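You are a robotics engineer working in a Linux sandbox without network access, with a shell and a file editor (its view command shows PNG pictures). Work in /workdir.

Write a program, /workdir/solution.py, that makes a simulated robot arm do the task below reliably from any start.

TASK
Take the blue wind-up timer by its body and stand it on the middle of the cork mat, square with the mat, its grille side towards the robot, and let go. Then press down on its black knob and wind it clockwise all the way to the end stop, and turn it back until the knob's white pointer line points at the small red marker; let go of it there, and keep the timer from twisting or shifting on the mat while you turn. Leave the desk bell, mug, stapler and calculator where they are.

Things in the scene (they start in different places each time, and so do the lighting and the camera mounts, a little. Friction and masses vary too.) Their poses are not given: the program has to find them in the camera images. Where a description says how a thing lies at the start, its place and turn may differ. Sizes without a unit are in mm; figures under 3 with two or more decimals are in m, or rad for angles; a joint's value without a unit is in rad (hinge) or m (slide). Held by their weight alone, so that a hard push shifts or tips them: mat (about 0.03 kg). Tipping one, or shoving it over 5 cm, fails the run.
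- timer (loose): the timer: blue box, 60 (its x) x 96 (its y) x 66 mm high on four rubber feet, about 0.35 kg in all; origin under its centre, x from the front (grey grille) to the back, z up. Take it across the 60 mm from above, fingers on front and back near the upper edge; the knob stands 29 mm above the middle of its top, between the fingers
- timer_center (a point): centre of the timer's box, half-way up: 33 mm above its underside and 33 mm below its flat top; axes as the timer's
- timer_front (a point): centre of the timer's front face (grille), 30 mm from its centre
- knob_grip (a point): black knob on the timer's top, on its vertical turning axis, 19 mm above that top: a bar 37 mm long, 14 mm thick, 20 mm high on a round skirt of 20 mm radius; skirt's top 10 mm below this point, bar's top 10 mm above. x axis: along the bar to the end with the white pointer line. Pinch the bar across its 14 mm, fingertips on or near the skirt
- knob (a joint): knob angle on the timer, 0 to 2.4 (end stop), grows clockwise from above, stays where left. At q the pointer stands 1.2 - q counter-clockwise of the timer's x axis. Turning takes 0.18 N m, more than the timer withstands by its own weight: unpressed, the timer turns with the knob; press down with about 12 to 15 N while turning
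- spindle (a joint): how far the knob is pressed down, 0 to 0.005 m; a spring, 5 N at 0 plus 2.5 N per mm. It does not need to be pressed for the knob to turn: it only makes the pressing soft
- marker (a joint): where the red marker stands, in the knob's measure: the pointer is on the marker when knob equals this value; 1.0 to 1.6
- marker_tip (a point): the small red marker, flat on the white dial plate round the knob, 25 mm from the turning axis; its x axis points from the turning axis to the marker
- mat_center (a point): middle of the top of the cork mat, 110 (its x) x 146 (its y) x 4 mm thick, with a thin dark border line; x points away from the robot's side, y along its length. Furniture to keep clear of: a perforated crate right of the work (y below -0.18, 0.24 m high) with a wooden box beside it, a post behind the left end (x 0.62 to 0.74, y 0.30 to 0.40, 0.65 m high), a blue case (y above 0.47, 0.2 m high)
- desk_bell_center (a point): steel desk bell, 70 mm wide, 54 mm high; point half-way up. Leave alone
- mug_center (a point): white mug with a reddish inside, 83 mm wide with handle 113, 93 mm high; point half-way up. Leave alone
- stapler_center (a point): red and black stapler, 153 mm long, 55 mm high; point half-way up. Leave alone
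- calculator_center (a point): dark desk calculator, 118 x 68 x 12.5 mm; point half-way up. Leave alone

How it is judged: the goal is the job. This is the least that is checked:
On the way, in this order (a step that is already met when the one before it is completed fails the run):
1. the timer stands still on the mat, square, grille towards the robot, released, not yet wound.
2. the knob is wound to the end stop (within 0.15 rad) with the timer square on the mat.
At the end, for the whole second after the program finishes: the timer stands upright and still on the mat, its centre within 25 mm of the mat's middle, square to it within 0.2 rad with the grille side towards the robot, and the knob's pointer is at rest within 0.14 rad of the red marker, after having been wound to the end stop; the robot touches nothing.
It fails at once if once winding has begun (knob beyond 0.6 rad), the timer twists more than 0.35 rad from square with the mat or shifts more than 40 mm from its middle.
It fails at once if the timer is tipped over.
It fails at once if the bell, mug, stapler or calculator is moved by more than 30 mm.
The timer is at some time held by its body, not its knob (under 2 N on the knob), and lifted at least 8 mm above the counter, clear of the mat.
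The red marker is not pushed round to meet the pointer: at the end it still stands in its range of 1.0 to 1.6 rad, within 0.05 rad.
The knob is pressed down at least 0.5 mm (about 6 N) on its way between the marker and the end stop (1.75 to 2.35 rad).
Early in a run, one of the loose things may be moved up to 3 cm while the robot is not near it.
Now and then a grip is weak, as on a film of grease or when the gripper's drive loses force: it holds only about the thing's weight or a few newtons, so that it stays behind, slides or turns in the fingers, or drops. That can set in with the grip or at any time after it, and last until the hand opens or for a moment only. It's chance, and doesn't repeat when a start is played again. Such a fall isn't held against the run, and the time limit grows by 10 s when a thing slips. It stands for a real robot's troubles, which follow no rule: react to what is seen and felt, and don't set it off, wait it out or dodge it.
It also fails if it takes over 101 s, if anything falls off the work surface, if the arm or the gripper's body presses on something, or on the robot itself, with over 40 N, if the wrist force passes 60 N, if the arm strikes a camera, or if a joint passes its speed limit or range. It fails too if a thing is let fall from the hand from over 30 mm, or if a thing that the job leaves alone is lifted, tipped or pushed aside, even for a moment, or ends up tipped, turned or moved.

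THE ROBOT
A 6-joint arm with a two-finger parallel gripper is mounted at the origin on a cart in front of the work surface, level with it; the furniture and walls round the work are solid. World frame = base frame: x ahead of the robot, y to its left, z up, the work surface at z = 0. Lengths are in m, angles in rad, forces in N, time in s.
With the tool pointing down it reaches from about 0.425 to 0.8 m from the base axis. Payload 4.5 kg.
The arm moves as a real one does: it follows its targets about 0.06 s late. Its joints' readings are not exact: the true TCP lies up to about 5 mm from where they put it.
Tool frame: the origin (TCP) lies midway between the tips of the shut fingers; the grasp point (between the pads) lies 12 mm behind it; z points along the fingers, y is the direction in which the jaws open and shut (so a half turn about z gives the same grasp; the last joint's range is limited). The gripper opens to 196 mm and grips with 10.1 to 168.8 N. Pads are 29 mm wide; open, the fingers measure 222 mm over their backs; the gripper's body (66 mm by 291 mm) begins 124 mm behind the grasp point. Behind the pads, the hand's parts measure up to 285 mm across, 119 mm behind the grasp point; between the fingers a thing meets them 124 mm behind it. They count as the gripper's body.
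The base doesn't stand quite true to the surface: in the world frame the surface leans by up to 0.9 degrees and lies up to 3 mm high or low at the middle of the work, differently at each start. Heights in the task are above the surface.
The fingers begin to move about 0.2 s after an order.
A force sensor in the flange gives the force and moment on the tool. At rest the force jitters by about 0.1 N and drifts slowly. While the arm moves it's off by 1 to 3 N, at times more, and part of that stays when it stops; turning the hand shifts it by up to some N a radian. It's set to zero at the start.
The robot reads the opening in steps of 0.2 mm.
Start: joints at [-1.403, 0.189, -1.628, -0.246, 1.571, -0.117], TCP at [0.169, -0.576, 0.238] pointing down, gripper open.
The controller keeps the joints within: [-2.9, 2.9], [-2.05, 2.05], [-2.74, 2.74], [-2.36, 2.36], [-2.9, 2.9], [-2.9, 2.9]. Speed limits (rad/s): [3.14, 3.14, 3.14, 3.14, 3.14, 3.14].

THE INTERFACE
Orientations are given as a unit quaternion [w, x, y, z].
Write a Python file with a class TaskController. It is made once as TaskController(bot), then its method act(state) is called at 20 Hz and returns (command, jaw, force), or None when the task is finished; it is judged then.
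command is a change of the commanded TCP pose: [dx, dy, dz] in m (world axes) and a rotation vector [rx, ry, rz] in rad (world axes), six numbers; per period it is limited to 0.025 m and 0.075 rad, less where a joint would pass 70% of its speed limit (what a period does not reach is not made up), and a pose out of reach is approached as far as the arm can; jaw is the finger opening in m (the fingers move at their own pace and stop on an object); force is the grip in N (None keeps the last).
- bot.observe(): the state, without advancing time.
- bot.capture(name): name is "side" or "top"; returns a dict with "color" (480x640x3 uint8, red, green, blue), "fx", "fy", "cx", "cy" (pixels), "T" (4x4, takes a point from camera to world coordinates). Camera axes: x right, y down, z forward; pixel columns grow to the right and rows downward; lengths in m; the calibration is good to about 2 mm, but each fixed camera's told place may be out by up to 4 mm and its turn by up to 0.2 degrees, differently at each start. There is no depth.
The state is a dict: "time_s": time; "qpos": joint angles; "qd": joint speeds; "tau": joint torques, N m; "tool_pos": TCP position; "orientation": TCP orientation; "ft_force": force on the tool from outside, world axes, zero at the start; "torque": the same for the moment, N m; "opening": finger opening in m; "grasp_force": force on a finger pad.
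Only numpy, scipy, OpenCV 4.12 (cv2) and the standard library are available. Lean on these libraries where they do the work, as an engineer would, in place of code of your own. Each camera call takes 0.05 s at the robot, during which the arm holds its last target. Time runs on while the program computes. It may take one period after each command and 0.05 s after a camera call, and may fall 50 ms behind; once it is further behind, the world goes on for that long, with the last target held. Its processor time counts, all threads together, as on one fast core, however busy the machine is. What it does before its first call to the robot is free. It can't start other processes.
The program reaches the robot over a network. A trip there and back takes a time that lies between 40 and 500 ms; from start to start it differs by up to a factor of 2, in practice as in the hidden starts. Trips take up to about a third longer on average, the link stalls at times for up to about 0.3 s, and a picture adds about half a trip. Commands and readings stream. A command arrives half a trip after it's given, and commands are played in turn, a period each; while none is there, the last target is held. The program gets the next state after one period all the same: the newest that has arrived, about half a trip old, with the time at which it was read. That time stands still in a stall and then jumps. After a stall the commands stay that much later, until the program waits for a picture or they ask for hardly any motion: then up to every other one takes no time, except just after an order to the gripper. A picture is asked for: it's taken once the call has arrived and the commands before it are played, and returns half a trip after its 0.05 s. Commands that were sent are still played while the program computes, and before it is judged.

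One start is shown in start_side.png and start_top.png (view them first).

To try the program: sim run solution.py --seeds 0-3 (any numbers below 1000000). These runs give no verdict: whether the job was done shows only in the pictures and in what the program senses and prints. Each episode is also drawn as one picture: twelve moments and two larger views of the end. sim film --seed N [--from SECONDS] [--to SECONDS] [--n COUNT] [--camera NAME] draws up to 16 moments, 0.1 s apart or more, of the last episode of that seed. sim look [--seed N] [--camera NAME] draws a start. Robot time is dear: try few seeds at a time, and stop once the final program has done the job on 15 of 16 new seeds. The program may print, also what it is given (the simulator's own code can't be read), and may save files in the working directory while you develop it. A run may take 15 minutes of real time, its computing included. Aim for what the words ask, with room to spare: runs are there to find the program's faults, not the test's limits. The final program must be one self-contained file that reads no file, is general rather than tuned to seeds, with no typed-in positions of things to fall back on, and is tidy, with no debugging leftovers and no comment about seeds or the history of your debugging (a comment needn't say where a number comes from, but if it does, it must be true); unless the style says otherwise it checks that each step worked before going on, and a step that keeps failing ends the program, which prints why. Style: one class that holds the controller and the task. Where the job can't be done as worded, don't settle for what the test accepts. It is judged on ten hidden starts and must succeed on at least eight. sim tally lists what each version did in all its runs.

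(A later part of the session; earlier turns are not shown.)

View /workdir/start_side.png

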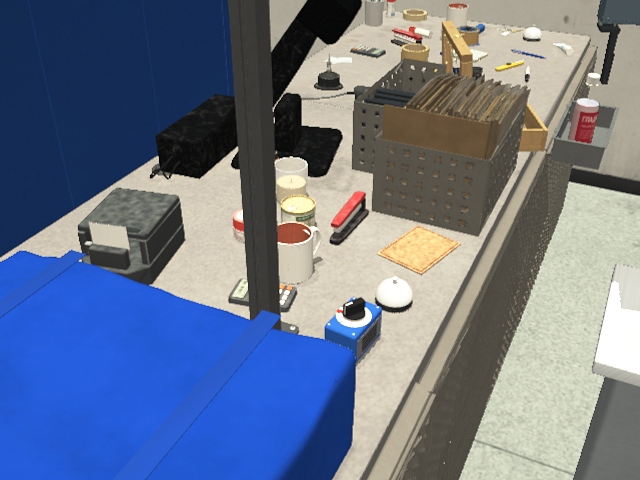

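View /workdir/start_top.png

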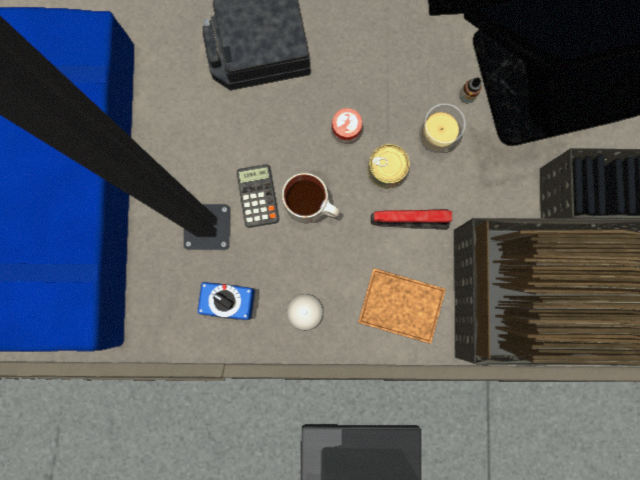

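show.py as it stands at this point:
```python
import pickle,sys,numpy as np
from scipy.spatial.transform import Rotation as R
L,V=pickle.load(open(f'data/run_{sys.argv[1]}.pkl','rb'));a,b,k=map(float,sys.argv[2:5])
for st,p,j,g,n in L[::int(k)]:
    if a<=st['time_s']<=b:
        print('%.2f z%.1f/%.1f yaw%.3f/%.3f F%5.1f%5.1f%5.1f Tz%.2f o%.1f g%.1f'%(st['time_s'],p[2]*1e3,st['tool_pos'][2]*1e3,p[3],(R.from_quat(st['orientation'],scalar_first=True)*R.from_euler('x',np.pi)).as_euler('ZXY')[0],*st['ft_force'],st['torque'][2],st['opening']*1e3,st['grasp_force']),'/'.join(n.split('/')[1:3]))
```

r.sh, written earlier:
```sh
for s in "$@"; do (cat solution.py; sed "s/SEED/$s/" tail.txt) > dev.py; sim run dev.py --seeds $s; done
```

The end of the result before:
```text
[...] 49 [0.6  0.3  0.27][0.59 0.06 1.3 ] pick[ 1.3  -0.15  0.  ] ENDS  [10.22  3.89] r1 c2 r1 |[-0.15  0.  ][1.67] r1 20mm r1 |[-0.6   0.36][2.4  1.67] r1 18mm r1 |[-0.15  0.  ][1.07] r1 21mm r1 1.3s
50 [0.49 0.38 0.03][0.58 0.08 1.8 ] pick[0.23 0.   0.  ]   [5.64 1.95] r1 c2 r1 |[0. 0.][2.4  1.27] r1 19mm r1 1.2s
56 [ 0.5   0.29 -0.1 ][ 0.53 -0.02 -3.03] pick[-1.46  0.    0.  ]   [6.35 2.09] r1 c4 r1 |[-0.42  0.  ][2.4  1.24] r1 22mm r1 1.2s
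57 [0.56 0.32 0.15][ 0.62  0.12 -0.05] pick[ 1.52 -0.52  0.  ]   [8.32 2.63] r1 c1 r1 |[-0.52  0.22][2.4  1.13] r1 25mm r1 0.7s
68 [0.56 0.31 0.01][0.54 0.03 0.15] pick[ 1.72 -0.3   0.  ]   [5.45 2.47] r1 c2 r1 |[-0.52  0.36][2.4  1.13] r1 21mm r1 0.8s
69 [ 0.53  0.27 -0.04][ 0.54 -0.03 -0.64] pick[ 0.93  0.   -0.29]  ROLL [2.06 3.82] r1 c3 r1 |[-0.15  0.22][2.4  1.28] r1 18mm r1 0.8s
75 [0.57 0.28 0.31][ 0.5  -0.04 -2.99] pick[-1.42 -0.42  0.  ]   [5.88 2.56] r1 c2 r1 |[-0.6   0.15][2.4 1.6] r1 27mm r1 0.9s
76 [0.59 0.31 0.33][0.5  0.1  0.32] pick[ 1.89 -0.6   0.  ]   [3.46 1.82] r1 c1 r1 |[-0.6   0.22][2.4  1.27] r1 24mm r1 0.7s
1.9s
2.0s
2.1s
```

```bash
cd /workdir; bash r.sh 17 6 57 | grep -v "moved [ts]"
```

```text
seed 17: ran (74.49 s, 1.57 s of it while the program computed)
  peaks (forces smoothed over 0.04 s; joint_speed as a share of its limit): {'wrist_N': 27.1, 'joint_speed': 0.45}
  printed:
      3.9 s    mat [0.5576 0.3525 0.0773]
      3.9 s    timer [0.544  0.0529 0.5517] 0.306
      6.1 s    hand [-0.0037  0.0017  0.    ] at [0.5436 0.0535 0.1184 0.5517 0.     0.15  ]
      6.3 s    mat [0.5576 0.3525 0.0766]
     10.2 s  the grip on the timer is not sound
     12.7 s    mat [0.5724 0.3685 0.0735]
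     12.7 s    timer [0.5432 0.0547 0.5482] 0.284
     12.7 s  timer 315.2 mm and +0.475 rad from the mat's middle, knob 0.28, marker 1.25
     14.2 s    hand [-0.0038  0.0017  0.    ] at [0.5428 0.0553 0.1184 0.5482 0.     0.15  ]
     14.4 s    mat [0.5724 0.3685 0.0748]
     22.1 s    hand [-0.0031  0.0008  0.    ] at [0.5723 0.3693 0.1684 0.0735 0.     0.15  ]
     28.4 s    mat [0.5734 0.3693 0.071 ]
     28.4 s    timer [0.5718 0.3696 0.0715] 0.299
     28.4 s  timer 1.7 mm and +0.000 rad from the mat's middle, knob 0.30, marker 1.23
     30.8 s    hand [-0.0036 -0.0002  0.    ] at [ 0.5704  0.3706  0.1248  0.9726 -0.42    0.36  ]
     43.9 s  end stop not felt with the hand at 2.46
     46.3 s    mat [ 0.5738  0.3749 -0.0007]
     46.3 s    timer [ 0.5717  0.3751 -0.0255] 2.347
     46.3 s  timer 2.1 mm and -0.025 rad from the mat's middle, knob 2.35, marker 1.23
     48.0 s    hand [-0.004   0.0004  0.    ] at [ 0.5733  0.3758  0.1248 -1.1729 -0.42    0.36  ]
     57.6 s  end stop not felt with the hand at 2.46
     62.2 s    mat [0.5795 0.3772 0.1307]
     62.2 s    timer [0.5773 0.3774 0.1102] 1.496
     62.2 s  timer 2.2 mm and -0.021 rad from the mat's middle, knob 1.50, marker 1.24
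     64.7 s    hand [-0.0035  0.0003  0.    ] at [ 0.5773  0.3774  0.111  -0.1863  0.      0.    ]
     73.0 s    mat [0.5806 0.3815 0.1388]
     73.0 s    timer [0.5782 0.3815 0.1147] 1.258
     73.0 s  timer 2.5 mm and -0.024 rad from the mat's middle, knob 1.25, marker 1.23
     73.0 s  done
seed 17 drawn, picture: /workdir/pics/film_24_17.png
1 run
seed 6: ran (73.48 s, 1.37 s of it while the program computed)
  peaks (forces smoothed over 0.04 s; joint_speed as a share of its limit): {'wrist_N': 21.83, 'joint_speed': 0.49}
  printed:
      4.1 s    mat [ 0.6549  0.2705 -0.1179]
      4.1 s    timer [ 0.5197  0.0851 -0.2537] 0.225
      7.0 s    hand [-0.0001 -0.0014  0.    ] at [0.5197 0.0851 0.111  1.3171 0.     0.    ]
      7.0 s    mat [ 0.6549  0.2705 -0.1181]
     14.4 s    hand [ 0.0001 -0.0011  0.    ] at [0.6549 0.2705 0.161  1.4529 0.     0.    ]
     21.8 s    mat [ 0.6561  0.271  -0.1181]
     21.8 s    timer [ 0.6551  0.2708 -0.1223] 0.216
     21.8 s  timer 1.1 mm and -0.004 rad from the mat's middle, knob 0.22, marker 1.06
     24.9 s    hand [-0.0013 -0.0024  0.    ] at [ 0.6551  0.2708  0.1201  0.8617 -0.68    0.    ]
     37.7 s    mat [ 0.6567  0.2726 -0.1365]
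     37.7 s    timer [ 0.6555  0.2725 -0.1346] 1.352
     37.7 s  timer 1.2 mm and +0.002 rad from the mat's middle, knob 1.37, marker 1.06
     42.4 s    hand [ 0.0015 -0.0016  0.    ] at [ 0.6557  0.2732  0.1199 -0.3034  0.52    0.08  ]
     51.0 s  end stop felt with the hand at 2.42
     55.6 s    mat [ 0.6579  0.2735 -0.1325]
     55.6 s    timer [ 0.6569  0.2732 -0.1345] 1.37
     55.6 s  timer 1.1 mm and -0.002 rad from the mat's middle, knob 1.37, marker 1.06
     60.2 s    hand [-0.0018 -0.0013  0.    ] at [ 0.6569  0.2732  0.1201 -0.2998 -0.68    0.    ]
     72.0 s    mat [ 0.6597  0.2746 -0.1068]
     72.0 s    timer [ 0.6585  0.2744 -0.1076] 1.107
     72.0 s  timer 1.2 mm and -0.001 rad from the mat's middle, knob 1.09, marker 1.07
     72.0 s  done
seed 6 drawn, picture: /workdir/pics/film_25_6.png
1 run
seed 57: ran (47.3 s, 1.01 s of it while the program computed)
  peaks (forces smoothed over 0.04 s; joint_speed as a share of its limit): {'wrist_N': 32.33, 'joint_speed': 0.5}
  printed:
      3.8 s    mat [0.5611 0.3124 0.156 ]
      3.8 s    timer [ 0.6147  0.1173 -0.0495] 0.246
      7.0 s    hand [ 0.0005 -0.0006  0.    ] at [ 0.6149  0.1232  0.111   1.5213 -0.52    0.    ]
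      7.2 s    mat [0.5647 0.3375 0.1569]
      7.4 s  the mat has been moved
      9.0 s    mat [0.5647 0.3375 0.1571]
      9.0 s    timer [ 0.6146  0.1173 -0.0476] 0.253
      9.0 s  timer 225.8 mm and -0.205 rad from the mat's middle, knob 0.25, marker 1.14
     10.6 s    hand [ 0.0003 -0.0009  0.    ] at [ 0.6149  0.1248  0.111   1.5232 -0.68    0.    ]
     10.7 s    mat [0.5647 0.3375 0.1571]
     17.0 s    hand [ 0.001  -0.0017  0.    ] at [ 0.5635  0.3449  0.121   1.7279 -0.68    0.    ]
     22.8 s    mat [0.5647 0.3379 0.1522]
     22.8 s    timer [0.5649 0.3372 0.1568] 0.22
     22.8 s  timer 0.8 mm and +0.005 rad from the mat's middle, knob 0.22, marker 1.13
     24.8 s    hand [ 0.0013 -0.0011  0.    ] at [ 0.5635  0.3378  0.1229  1.1368 -0.52    0.22  ]
     39.8 s  end stop felt with the hand at 2.46
     45.8 s    mat [0.5673 0.3396 0.1381]
     45.8 s    timer [0.5657 0.3392 0.1671] 1.16
     45.8 s  timer 1.6 mm and +0.029 rad from the mat's middle, knob 1.14, marker 1.12
     45.8 s  done
seed 57 drawn, picture: /workdir/pics/film_26_57.png
1 run
```

```bash
cd /workdir; python3 show.py 17 8.8 10.3 4; echo; python3 show.py 17 34 44 6;echo;  python3 show.py 17 54 61 5; echo; python3 show.py 57 28 44 6
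```

View /workdir/pics/film_24_17.png

```text
8.87 z48.4/48.7 yaw0.552/0.552 F -1.8 -2.8  0.1 Tz-0.12 o111.7 g0.0 take/lower
9.04 z48.4/48.7 yaw0.552/0.552 F -1.5 -2.9  0.8 Tz-0.11 o111.7 g0.0 take/set_jaw
9.25 z48.4/48.7 yaw0.552/0.552 F -1.6 -2.9  0.5 Tz-0.10 o111.7 g0.0 take/set_jaw
9.46 z48.4/48.7 yaw0.552/0.552 F -1.6 -2.2 -0.3 Tz-0.14 o98.3 g9.8 take/set_jaw
9.67 z48.4/48.7 yaw0.552/0.552 F -1.8 -2.3 -0.1 Tz-0.16 o98.3 g9.8 take/set_jaw
9.86 z48.4/48.7 yaw0.552/0.552 F -1.6 -2.3 -1.1 Tz-0.15 o97.9 g34.4 take/set_jaw
10.05 z48.4/48.7 yaw0.552/0.552 F -1.2 -2.5 -0.6 Tz-0.16 o97.9 g34.4 take/set_jaw
10.27 z48.4/48.8 yaw0.552/0.552 F -0.2 -4.8  3.9 Tz-0.09 o97.7 g24.0 set_jaw/pause

34.10 z94.7/96.0 yaw0.973/0.973 F -0.1 -6.0  6.6 Tz-0.23 o21.5 g3.8 press_knob/move
34.41 z91.4/93.7 yaw0.973/0.974 F -3.4 -7.8 10.2 Tz0.16 o21.5 g5.8 press_knob/set_jaw
34.70 z91.4/93.7 yaw0.973/0.974 F  1.3 -5.9  9.2 Tz-0.44 o18.0 g6.7 press_knob/set_jaw
35.00 z91.4/93.7 yaw0.973/0.974 F  1.4 -6.4  9.6 Tz-0.45 o17.5 g8.6 press_knob/weigh
35.31 z91.4/93.7 yaw0.973/0.974 F  1.5 -6.4  9.6 Tz-0.46 o17.5 g8.6 press_knob/weigh
35.60 z88.5/92.3 yaw0.973/0.975 F -2.4 -7.7 13.5 Tz-0.02 o17.5 g8.8 press_knob/weigh
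35.90 z88.5/91.7 yaw0.966/0.975 F -2.2 -8.3 14.8 Tz0.08 o17.5 g9.1 turn_knob/follow
36.19 z88.5/92.1 yaw0.867/0.956 F -2.0 -8.1 13.2 Tz0.06 o17.5 g9.8 turn_knob/follow
36.51 z88.5/92.4 yaw0.660/0.823 F -0.2 -6.2 12.4 Tz-0.12 o17.7 g10.4 turn_knob/follow
36.81 z88.5/92.5 yaw0.369/0.590 F -0.3 -5.1 13.4 Tz-0.22 o17.7 g10.2 turn_knob/follow
37.11 z88.5/92.4 yaw0.028/0.282 F -0.4 -5.4 14.1 Tz-0.21 o17.7 g10.3 turn_knob/follow
37.39 z88.5/92.2 yaw-0.323/-0.047 F -0.5 -4.6 14.1 Tz-0.21 o17.7 g10.3 turn_knob/follow
37.70 z88.5/91.7 yaw-0.644/-0.405 F -5.6 -5.3 20.2 Tz-0.22 o17.7 g12.3 turn_knob/follow
38.01 z88.5/92.0 yaw-0.896/-0.720 F -6.4 -3.8 20.7 Tz-0.29 o17.7 g13.0 turn_knob/follow
38.30 z88.5/92.3 yaw-1.052/-0.943 F -6.2 -2.6 23.7 Tz-0.34 o17.7 g13.4 turn_knob/follow
38.61 z88.5/92.4 yaw-1.094/-1.073 F -6.7 -1.7 23.2 Tz-0.43 o17.7 g13.6 turn_knob/average
38.90 z88.5/92.4 yaw-1.094/-1.092 F -6.8 -0.9 22.9 Tz-0.47 o17.7 g13.7 turn_knob/average
39.21 z88.5/92.4 yaw-1.094/-1.092 F -7.3 -1.4 23.0 Tz-0.46 o17.7 g13.7 turn_knob/average
39.49 z88.5/92.4 yaw-1.094/-1.092 F -6.8 -1.3 23.3 Tz-0.45 o17.7 g13.7 turn_knob/average
39.81 z88.5/92.4 yaw-1.094/-1.092 F -6.9 -1.4 23.2 Tz-0.45 o17.7 g13.7 turn_knob/average
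40.11 z88.5/92.4 yaw-1.094/-1.092 F -7.1 -1.0 23.2 Tz-0.47 o17.7 g13.7 turn_knob/average
40.41 z88.5/92.4 yaw-1.094/-1.092 F -7.1 -1.3 23.4 Tz-0.45 o17.7 g13.7 turn_knob/average
40.71 z88.5/92.4 yaw-1.112/-1.097 F -7.0 -1.6 23.3 Tz-0.45 o17.7 g13.8 turn_knob
41.00 z88.5/92.4 yaw-1.130/-1.114 F -7.3 -1.4 23.3 Tz-0.51 o17.7 g13.9 turn_knob
41.29 z88.5/92.4 yaw-1.148/-1.132 F -8.2 -1.4 24.2 Tz-0.55 o17.7 g14.1 turn_knob
41.59 z88.5/92.4 yaw-1.166/-1.146 F -8.3 -1.6 24.2 Tz-0.57 o17.7 g14.2 turn_knob
41.89 z88.5/92.4 yaw-1.184/-1.164 F -8.7 -1.6 24.3 Tz-0.64 o17.7 g14.3 turn_knob
42.19 z88.5/92.4 yaw-1.190/-1.182 F -9.0 -1.1 25.4 Tz-0.71 o17.7 g14.5 turn_knob/average
42.49 z88.5/92.4 yaw-1.190/-1.188 F -6.8 -1.0 23.6 Tz-0.51 o17.7 g13.9 turn_knob/average
42.80 z88.5/92.4 yaw-1.190/-1.188 F -6.9 -0.8 24.0 Tz-0.56 o17.7 g13.9 turn_knob/average
43.10 z88.5/92.4 yaw-1.190/-1.188 F -6.7 -1.3 24.1 Tz-0.53 o17.7 g13.9 turn_knob/average
43.40 z88.5/92.4 yaw-1.190/-1.188 F -6.7 -0.9 24.0 Tz-0.53 o17.7 g13.9 turn_knob/average
43.70 z88.5/92.4 yaw-1.190/-1.188 F -7.0 -0.9 23.9 Tz-0.52 o17.7 g13.9 turn_knob/average
44.00 z93.5/92.4 yaw-1.190/-1.188 F -6.9 -0.9 24.2 Tz-0.54 o17.7 g13.9 move/follow

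54.19 z88.8/92.4 yaw-1.173/-1.173 F -4.1 -1.6 15.0 Tz-0.44 o17.7 g13.4 press_knob/weigh
54.43 z88.8/92.4 yaw-1.173/-1.173 F -4.3 -1.4 14.9 Tz-0.45 o17.7 g13.4 press_knob/weigh
54.69 z88.8/92.4 yaw-1.173/-1.173 F -4.1 -1.4 15.1 Tz-0.44 o17.7 g13.4 press_knob/weigh
54.93 z88.8/92.4 yaw-1.177/-1.173 F -4.0 -1.7 15.0 Tz-0.43 o17.7 g13.4 turn_knob/follow
55.17 z88.8/92.0 yaw-1.191/-1.179 F -4.0  0.1 16.5 Tz-0.16 o17.7 g13.9 turn_knob/average
55.44 z88.8/91.6 yaw-1.191/-1.189 F -4.8  0.1 16.9 Tz-0.13 o17.7 g14.3 turn_knob/average
55.67 z88.8/91.6 yaw-1.206/-1.190 F -4.9  0.2 17.4 Tz-0.12 o17.7 g14.4 turn_knob
55.93 z88.8/91.6 yaw-1.221/-1.206 F -4.9  0.5 17.8 Tz-0.16 o17.7 g14.8 turn_knob
56.19 z88.8/91.6 yaw-1.236/-1.221 F -5.5  0.4 18.8 Tz-0.15 o17.7 g14.8 turn_knob
56.43 z88.8/91.6 yaw-1.251/-1.236 F -4.7  1.0 18.3 Tz-0.18 o17.7 g14.8 turn_knob
56.46 z88.8/91.6 yaw-1.266/-1.237 F -4.5  1.1 18.0 Tz-0.16 o17.7 g14.8 turn_knob
56.94 z88.8/91.6 yaw-1.281/-1.254 F -3.4  0.8 17.6 Tz-0.01 o17.7 g14.6 turn_knob
57.18 z88.8/91.7 yaw-1.287/-1.269 F -2.5  1.3 16.8 Tz0.13 o17.7 g14.6 turn_knob/average
57.44 z88.8/91.8 yaw-1.287/-1.284 F -0.5  1.1 16.9 Tz0.25 o17.7 g14.6 turn_knob/average
57.68 z88.8/91.8 yaw-1.275/-1.285 F -1.1  1.1 16.9 Tz0.22 o17.7 g14.6 turn_knob/follow
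57.93 z88.8/92.5 yaw-1.155/-1.267 F -0.5  0.0 14.3 Tz-0.07 o17.7 g13.1 turn_knob/follow
58.17 z88.8/93.1 yaw-0.927/-1.143 F  0.8  0.5 12.4 Tz-0.21 o17.7 g12.0 turn_knob/follow
58.44 z88.8/92.8 yaw-0.643/-0.910 F -1.4 -1.6 12.1 Tz-0.32 o17.7 g12.5 turn_knob/follow
58.67 z88.8/92.5 yaw-0.365/-0.654 F -1.6 -1.5 12.2 Tz-0.27 o17.7 g11.9 turn_knob/follow
58.93 z88.8/92.3 yaw-0.155/-0.358 F -2.0 -1.3 12.1 Tz-0.30 o17.7 g11.8 turn_knob/follow
59.17 z88.8/91.5 yaw-0.060/-0.156 F -0.7 -2.9 12.9 Tz-0.32 o17.7 g12.7 turn_knob/follow
59.42 z88.8/91.5 yaw-0.058/-0.061 F -0.9 -2.7 13.5 Tz-0.48 o17.7 g13.2 turn_knob/average
59.69 z90.1/91.5 yaw-0.058/-0.057 F -1.2 -2.4 13.7 Tz-0.45 o17.7 g13.3 move/follow
59.94 z93.8/93.9 yaw-0.058/-0.058 F -1.6 -1.9  8.4 Tz-0.30 o17.7 g10.5 set_jaw/pause
60.18 z93.8/94.9 yaw-0.058/-0.058 F -0.7 -0.6  5.4 Tz0.02 o20.1 g2.0 set_jaw/pause
60.44 z93.8/94.2 yaw-0.058/-0.058 F -1.1 -1.3  4.4 Tz0.07 o22.6 g1.8 set_jaw/pause
60.68 z116.9/94.4 yaw-0.058/-0.059 F -1.4 -1.1  0.1 Tz-0.01 o22.6 g0.3 move/follow
60.92 z140.0/116.8 yaw-0.058/-0.059 F -1.0 -0.3 -1.6 Tz-0.02 o22.6 g0.0 move/follow

28.29 z90.4/90.3 yaw1.137/1.137 F  7.0 -0.6  7.3 Tz0.08 o20.4 g3.6 press_knob/weigh
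28.59 z86.9/90.7 yaw1.137/1.137 F  7.1 -0.9  6.5 Tz-0.02 o20.4 g3.6 press_knob/move
28.89 z85.7/87.9 yaw1.137/1.138 F  3.6 -3.9 11.2 Tz0.37 o20.4 g6.1 press_knob/set_jaw
29.07 z85.7/87.9 yaw1.137/1.137 F  7.1 -5.4 10.9 Tz-0.14 o18.2 g6.6 press_knob/set_jaw
29.48 z85.7/88.1 yaw1.137/1.137 F  8.3 -4.2 10.7 Tz-0.38 o16.6 g10.5 press_knob/weigh
29.78 z83.2/88.1 yaw1.137/1.137 F  8.5 -4.0 10.7 Tz-0.36 o16.6 g10.5 press_knob/move
30.10 z83.2/86.3 yaw1.137/1.137 F  6.0 -5.8 14.5 Tz0.15 o16.4 g10.3 press_knob/weigh
30.40 z83.2/86.3 yaw1.137/1.137 F  6.0 -5.9 14.4 Tz0.16 o16.4 g10.3 press_knob/weigh
30.68 z83.2/86.3 yaw1.137/1.137 F  5.7 -5.6 14.8 Tz0.16 o16.4 g10.3 press_knob/weigh
31.00 z83.2/86.3 yaw1.137/1.137 F  6.0 -5.5 14.8 Tz0.16 o16.4 g10.3 press_knob/weigh
31.30 z83.2/86.3 yaw1.137/1.137 F  5.8 -5.7 14.6 Tz0.16 o16.4 g10.3 press_knob/weigh
31.60 z83.2/86.3 yaw1.137/1.137 F  6.0 -5.6 14.7 Tz0.16 o16.4 g10.3 press_knob/weigh
31.89 z83.2/86.4 yaw1.096/1.137 F  5.9 -5.3 14.5 Tz0.20 o16.4 g10.1 turn_knob/follow
32.20 z83.2/86.9 yaw0.946/1.063 F  6.8 -5.0 14.5 Tz0.19 o16.6 g11.7 turn_knob/follow
32.50 z83.2/86.9 yaw0.699/0.885 F  4.6 -4.9 13.4 Tz0.01 o16.6 g11.7 turn_knob/follow
32.80 z83.2/86.8 yaw0.384/0.669 F  6.7 -7.8 14.4 Tz-0.23 o16.6 g11.5 turn_knob/follow
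33.10 z83.2/86.8 yaw0.035/0.348 F  4.3 -8.5 16.5 Tz-0.42 o16.6 g11.4 turn_knob/follow
33.38 z83.2/86.8 yaw-0.312/0.025 F  3.5 -9.1 15.9 Tz-0.61 o16.6 g11.4 turn_knob/follow
33.69 z83.2/86.6 yaw-0.618/-0.339 F -4.8-10.0 23.3 Tz-0.91 o16.6 g14.1 turn_knob/follow
33.99 z83.2/86.9 yaw-0.849/-0.639 F -5.7 -7.5 24.7 Tz-0.92 o16.6 g13.8 turn_knob/follow
34.29 z83.2/87.1 yaw-0.982/-0.863 F -8.4 -6.5 25.9 Tz-1.11 o16.6 g14.1 turn_knob/follow
34.59 z83.2/87.1 yaw-1.008/-0.986 F -9.7 -7.1 27.2 Tz-1.31 o16.6 g14.7 turn_knob/average
34.89 z83.2/87.1 yaw-1.008/-1.007 F-10.0 -6.1 27.7 Tz-1.36 o16.6 g14.8 turn_knob/average
35.20 z83.2/87.1 yaw-1.008/-1.007 F-10.2 -6.2 27.7 Tz-1.36 o16.6 g14.8 turn_knob/average
35.49 z83.2/87.1 yaw-1.008/-1.007 F-10.1 -6.1 27.7 Tz-1.38 o16.6 g14.8 turn_knob/average
35.79 z83.2/87.1 yaw-1.008/-1.007 F-10.0 -6.2 27.7 Tz-1.37 o16.6 g14.8 turn_knob/average
36.09 z83.2/87.1 yaw-1.008/-1.007 F -9.8 -6.2 27.8 Tz-1.35 o16.6 g14.8 turn_knob/average
36.38 z83.2/87.1 yaw-1.011/-1.007 F-10.3 -6.1 28.0 Tz-1.37 o16.6 g14.8 turn_knob
36.68 z83.2/87.1 yaw-1.029/-1.014 F-10.2 -6.3 27.7 Tz-1.37 o16.6 g14.9 turn_knob
37.00 z83.2/87.1 yaw-1.047/-1.033 F-10.0 -6.5 29.2 Tz-1.43 o16.6 g15.0 turn_knob
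37.27 z83.2/87.1 yaw-1.065/-1.049 F -9.9 -5.5 29.0 Tz-1.46 o16.6 g15.1 turn_knob
37.59 z83.2/87.1 yaw-1.083/-1.068 F-11.3 -5.8 28.7 Tz-1.53 o16.6 g15.3 turn_knob
37.89 z83.2/87.2 yaw-1.101/-1.086 F -9.0 -6.0 26.9 Tz-1.21 o16.6 g15.5 turn_knob
38.19 z83.2/87.2 yaw-1.101/-1.099 F -7.6 -5.6 26.7 Tz-1.01 o16.6 g16.1 turn_knob/average
38.50 z83.2/87.2 yaw-1.101/-1.099 F -7.4 -5.5 26.8 Tz-1.01 o16.6 g16.1 turn_knob/average
38.80 z83.2/87.2 yaw-1.101/-1.099 F -7.9 -5.7 26.9 Tz-1.00 o16.6 g16.1 turn_knob/average
39.09 z83.2/87.2 yaw-1.101/-1.099 F -8.0 -6.0 26.9 Tz-1.00 o16.6 g16.1 turn_knob/average
39.40 z83.2/87.2 yaw-1.101/-1.099 F -7.5 -5.9 26.7 Tz-1.01 o16.6 g16.1 turn_knob/average
39.69 z83.2/87.2 yaw-1.101/-1.099 F -7.9 -6.2 26.8 Tz-1.01 o16.6 g16.1 turn_knob/average
39.99 z83.2/87.2 yaw-1.035/-1.099 F -7.4 -5.9 25.0 Tz-1.03 o16.6 g15.9 turn_knob/follow
40.29 z83.2/87.5 yaw-0.803/-0.991 F -0.0 -3.1 15.6 Tz-0.48 o16.4 g11.6 turn_knob/follow
40.60 z83.2/87.5 yaw-0.466/-0.760 F  1.5 -2.2 15.2 Tz-0.31 o16.4 g11.7 turn_knob/follow
40.90 z83.2/87.3 yaw-0.121/-0.418 F  3.3 -4.0 14.9 Tz-0.30 o16.4 g12.1 turn_knob/follow
41.19 z83.2/87.1 yaw0.134/-0.089 F  5.5 -4.2 13.5 Tz-0.38 o16.6 g13.0 turn_knob/follow
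41.34 z83.2/87.1 yaw0.228/0.049 F  6.3 -4.0 14.0 Tz-0.42 o16.6 g13.4 turn_knob/follow
41.79 z83.2/86.5 yaw0.228/0.226 F  7.6 -3.1 14.8 Tz-0.51 o16.6 g14.4 turn_knob/average
42.10 z83.2/86.5 yaw0.228/0.229 F  7.5 -2.9 15.0 Tz-0.51 o16.6 g14.4 turn_knob/average
42.39 z83.2/86.5 yaw0.228/0.229 F  7.3 -2.9 14.8 Tz-0.51 o16.6 g14.4 turn_knob/average
42.69 z83.2/86.5 yaw0.228/0.229 F  7.2 -2.8 14.6 Tz-0.51 o16.6 g14.4 turn_knob/average
43.00 z83.2/86.5 yaw0.228/0.229 F  7.4 -3.1 14.9 Tz-0.50 o16.6 g14.4 turn_knob/average
43.29 z83.2/86.5 yaw0.228/0.229 F  7.6 -2.8 14.4 Tz-0.52 o16.6 g14.4 turn_knob/average
43.60 z88.2/87.5 yaw0.228/0.228 F  7.6 -2.5 11.1 Tz-0.43 o16.6 g13.8 set_jaw/pause
43.90 z88.2/90.0 yaw0.228/0.230 F  7.1  2.7  8.7 Tz0.38 o19.3 g3.8 set_jaw/pause
```

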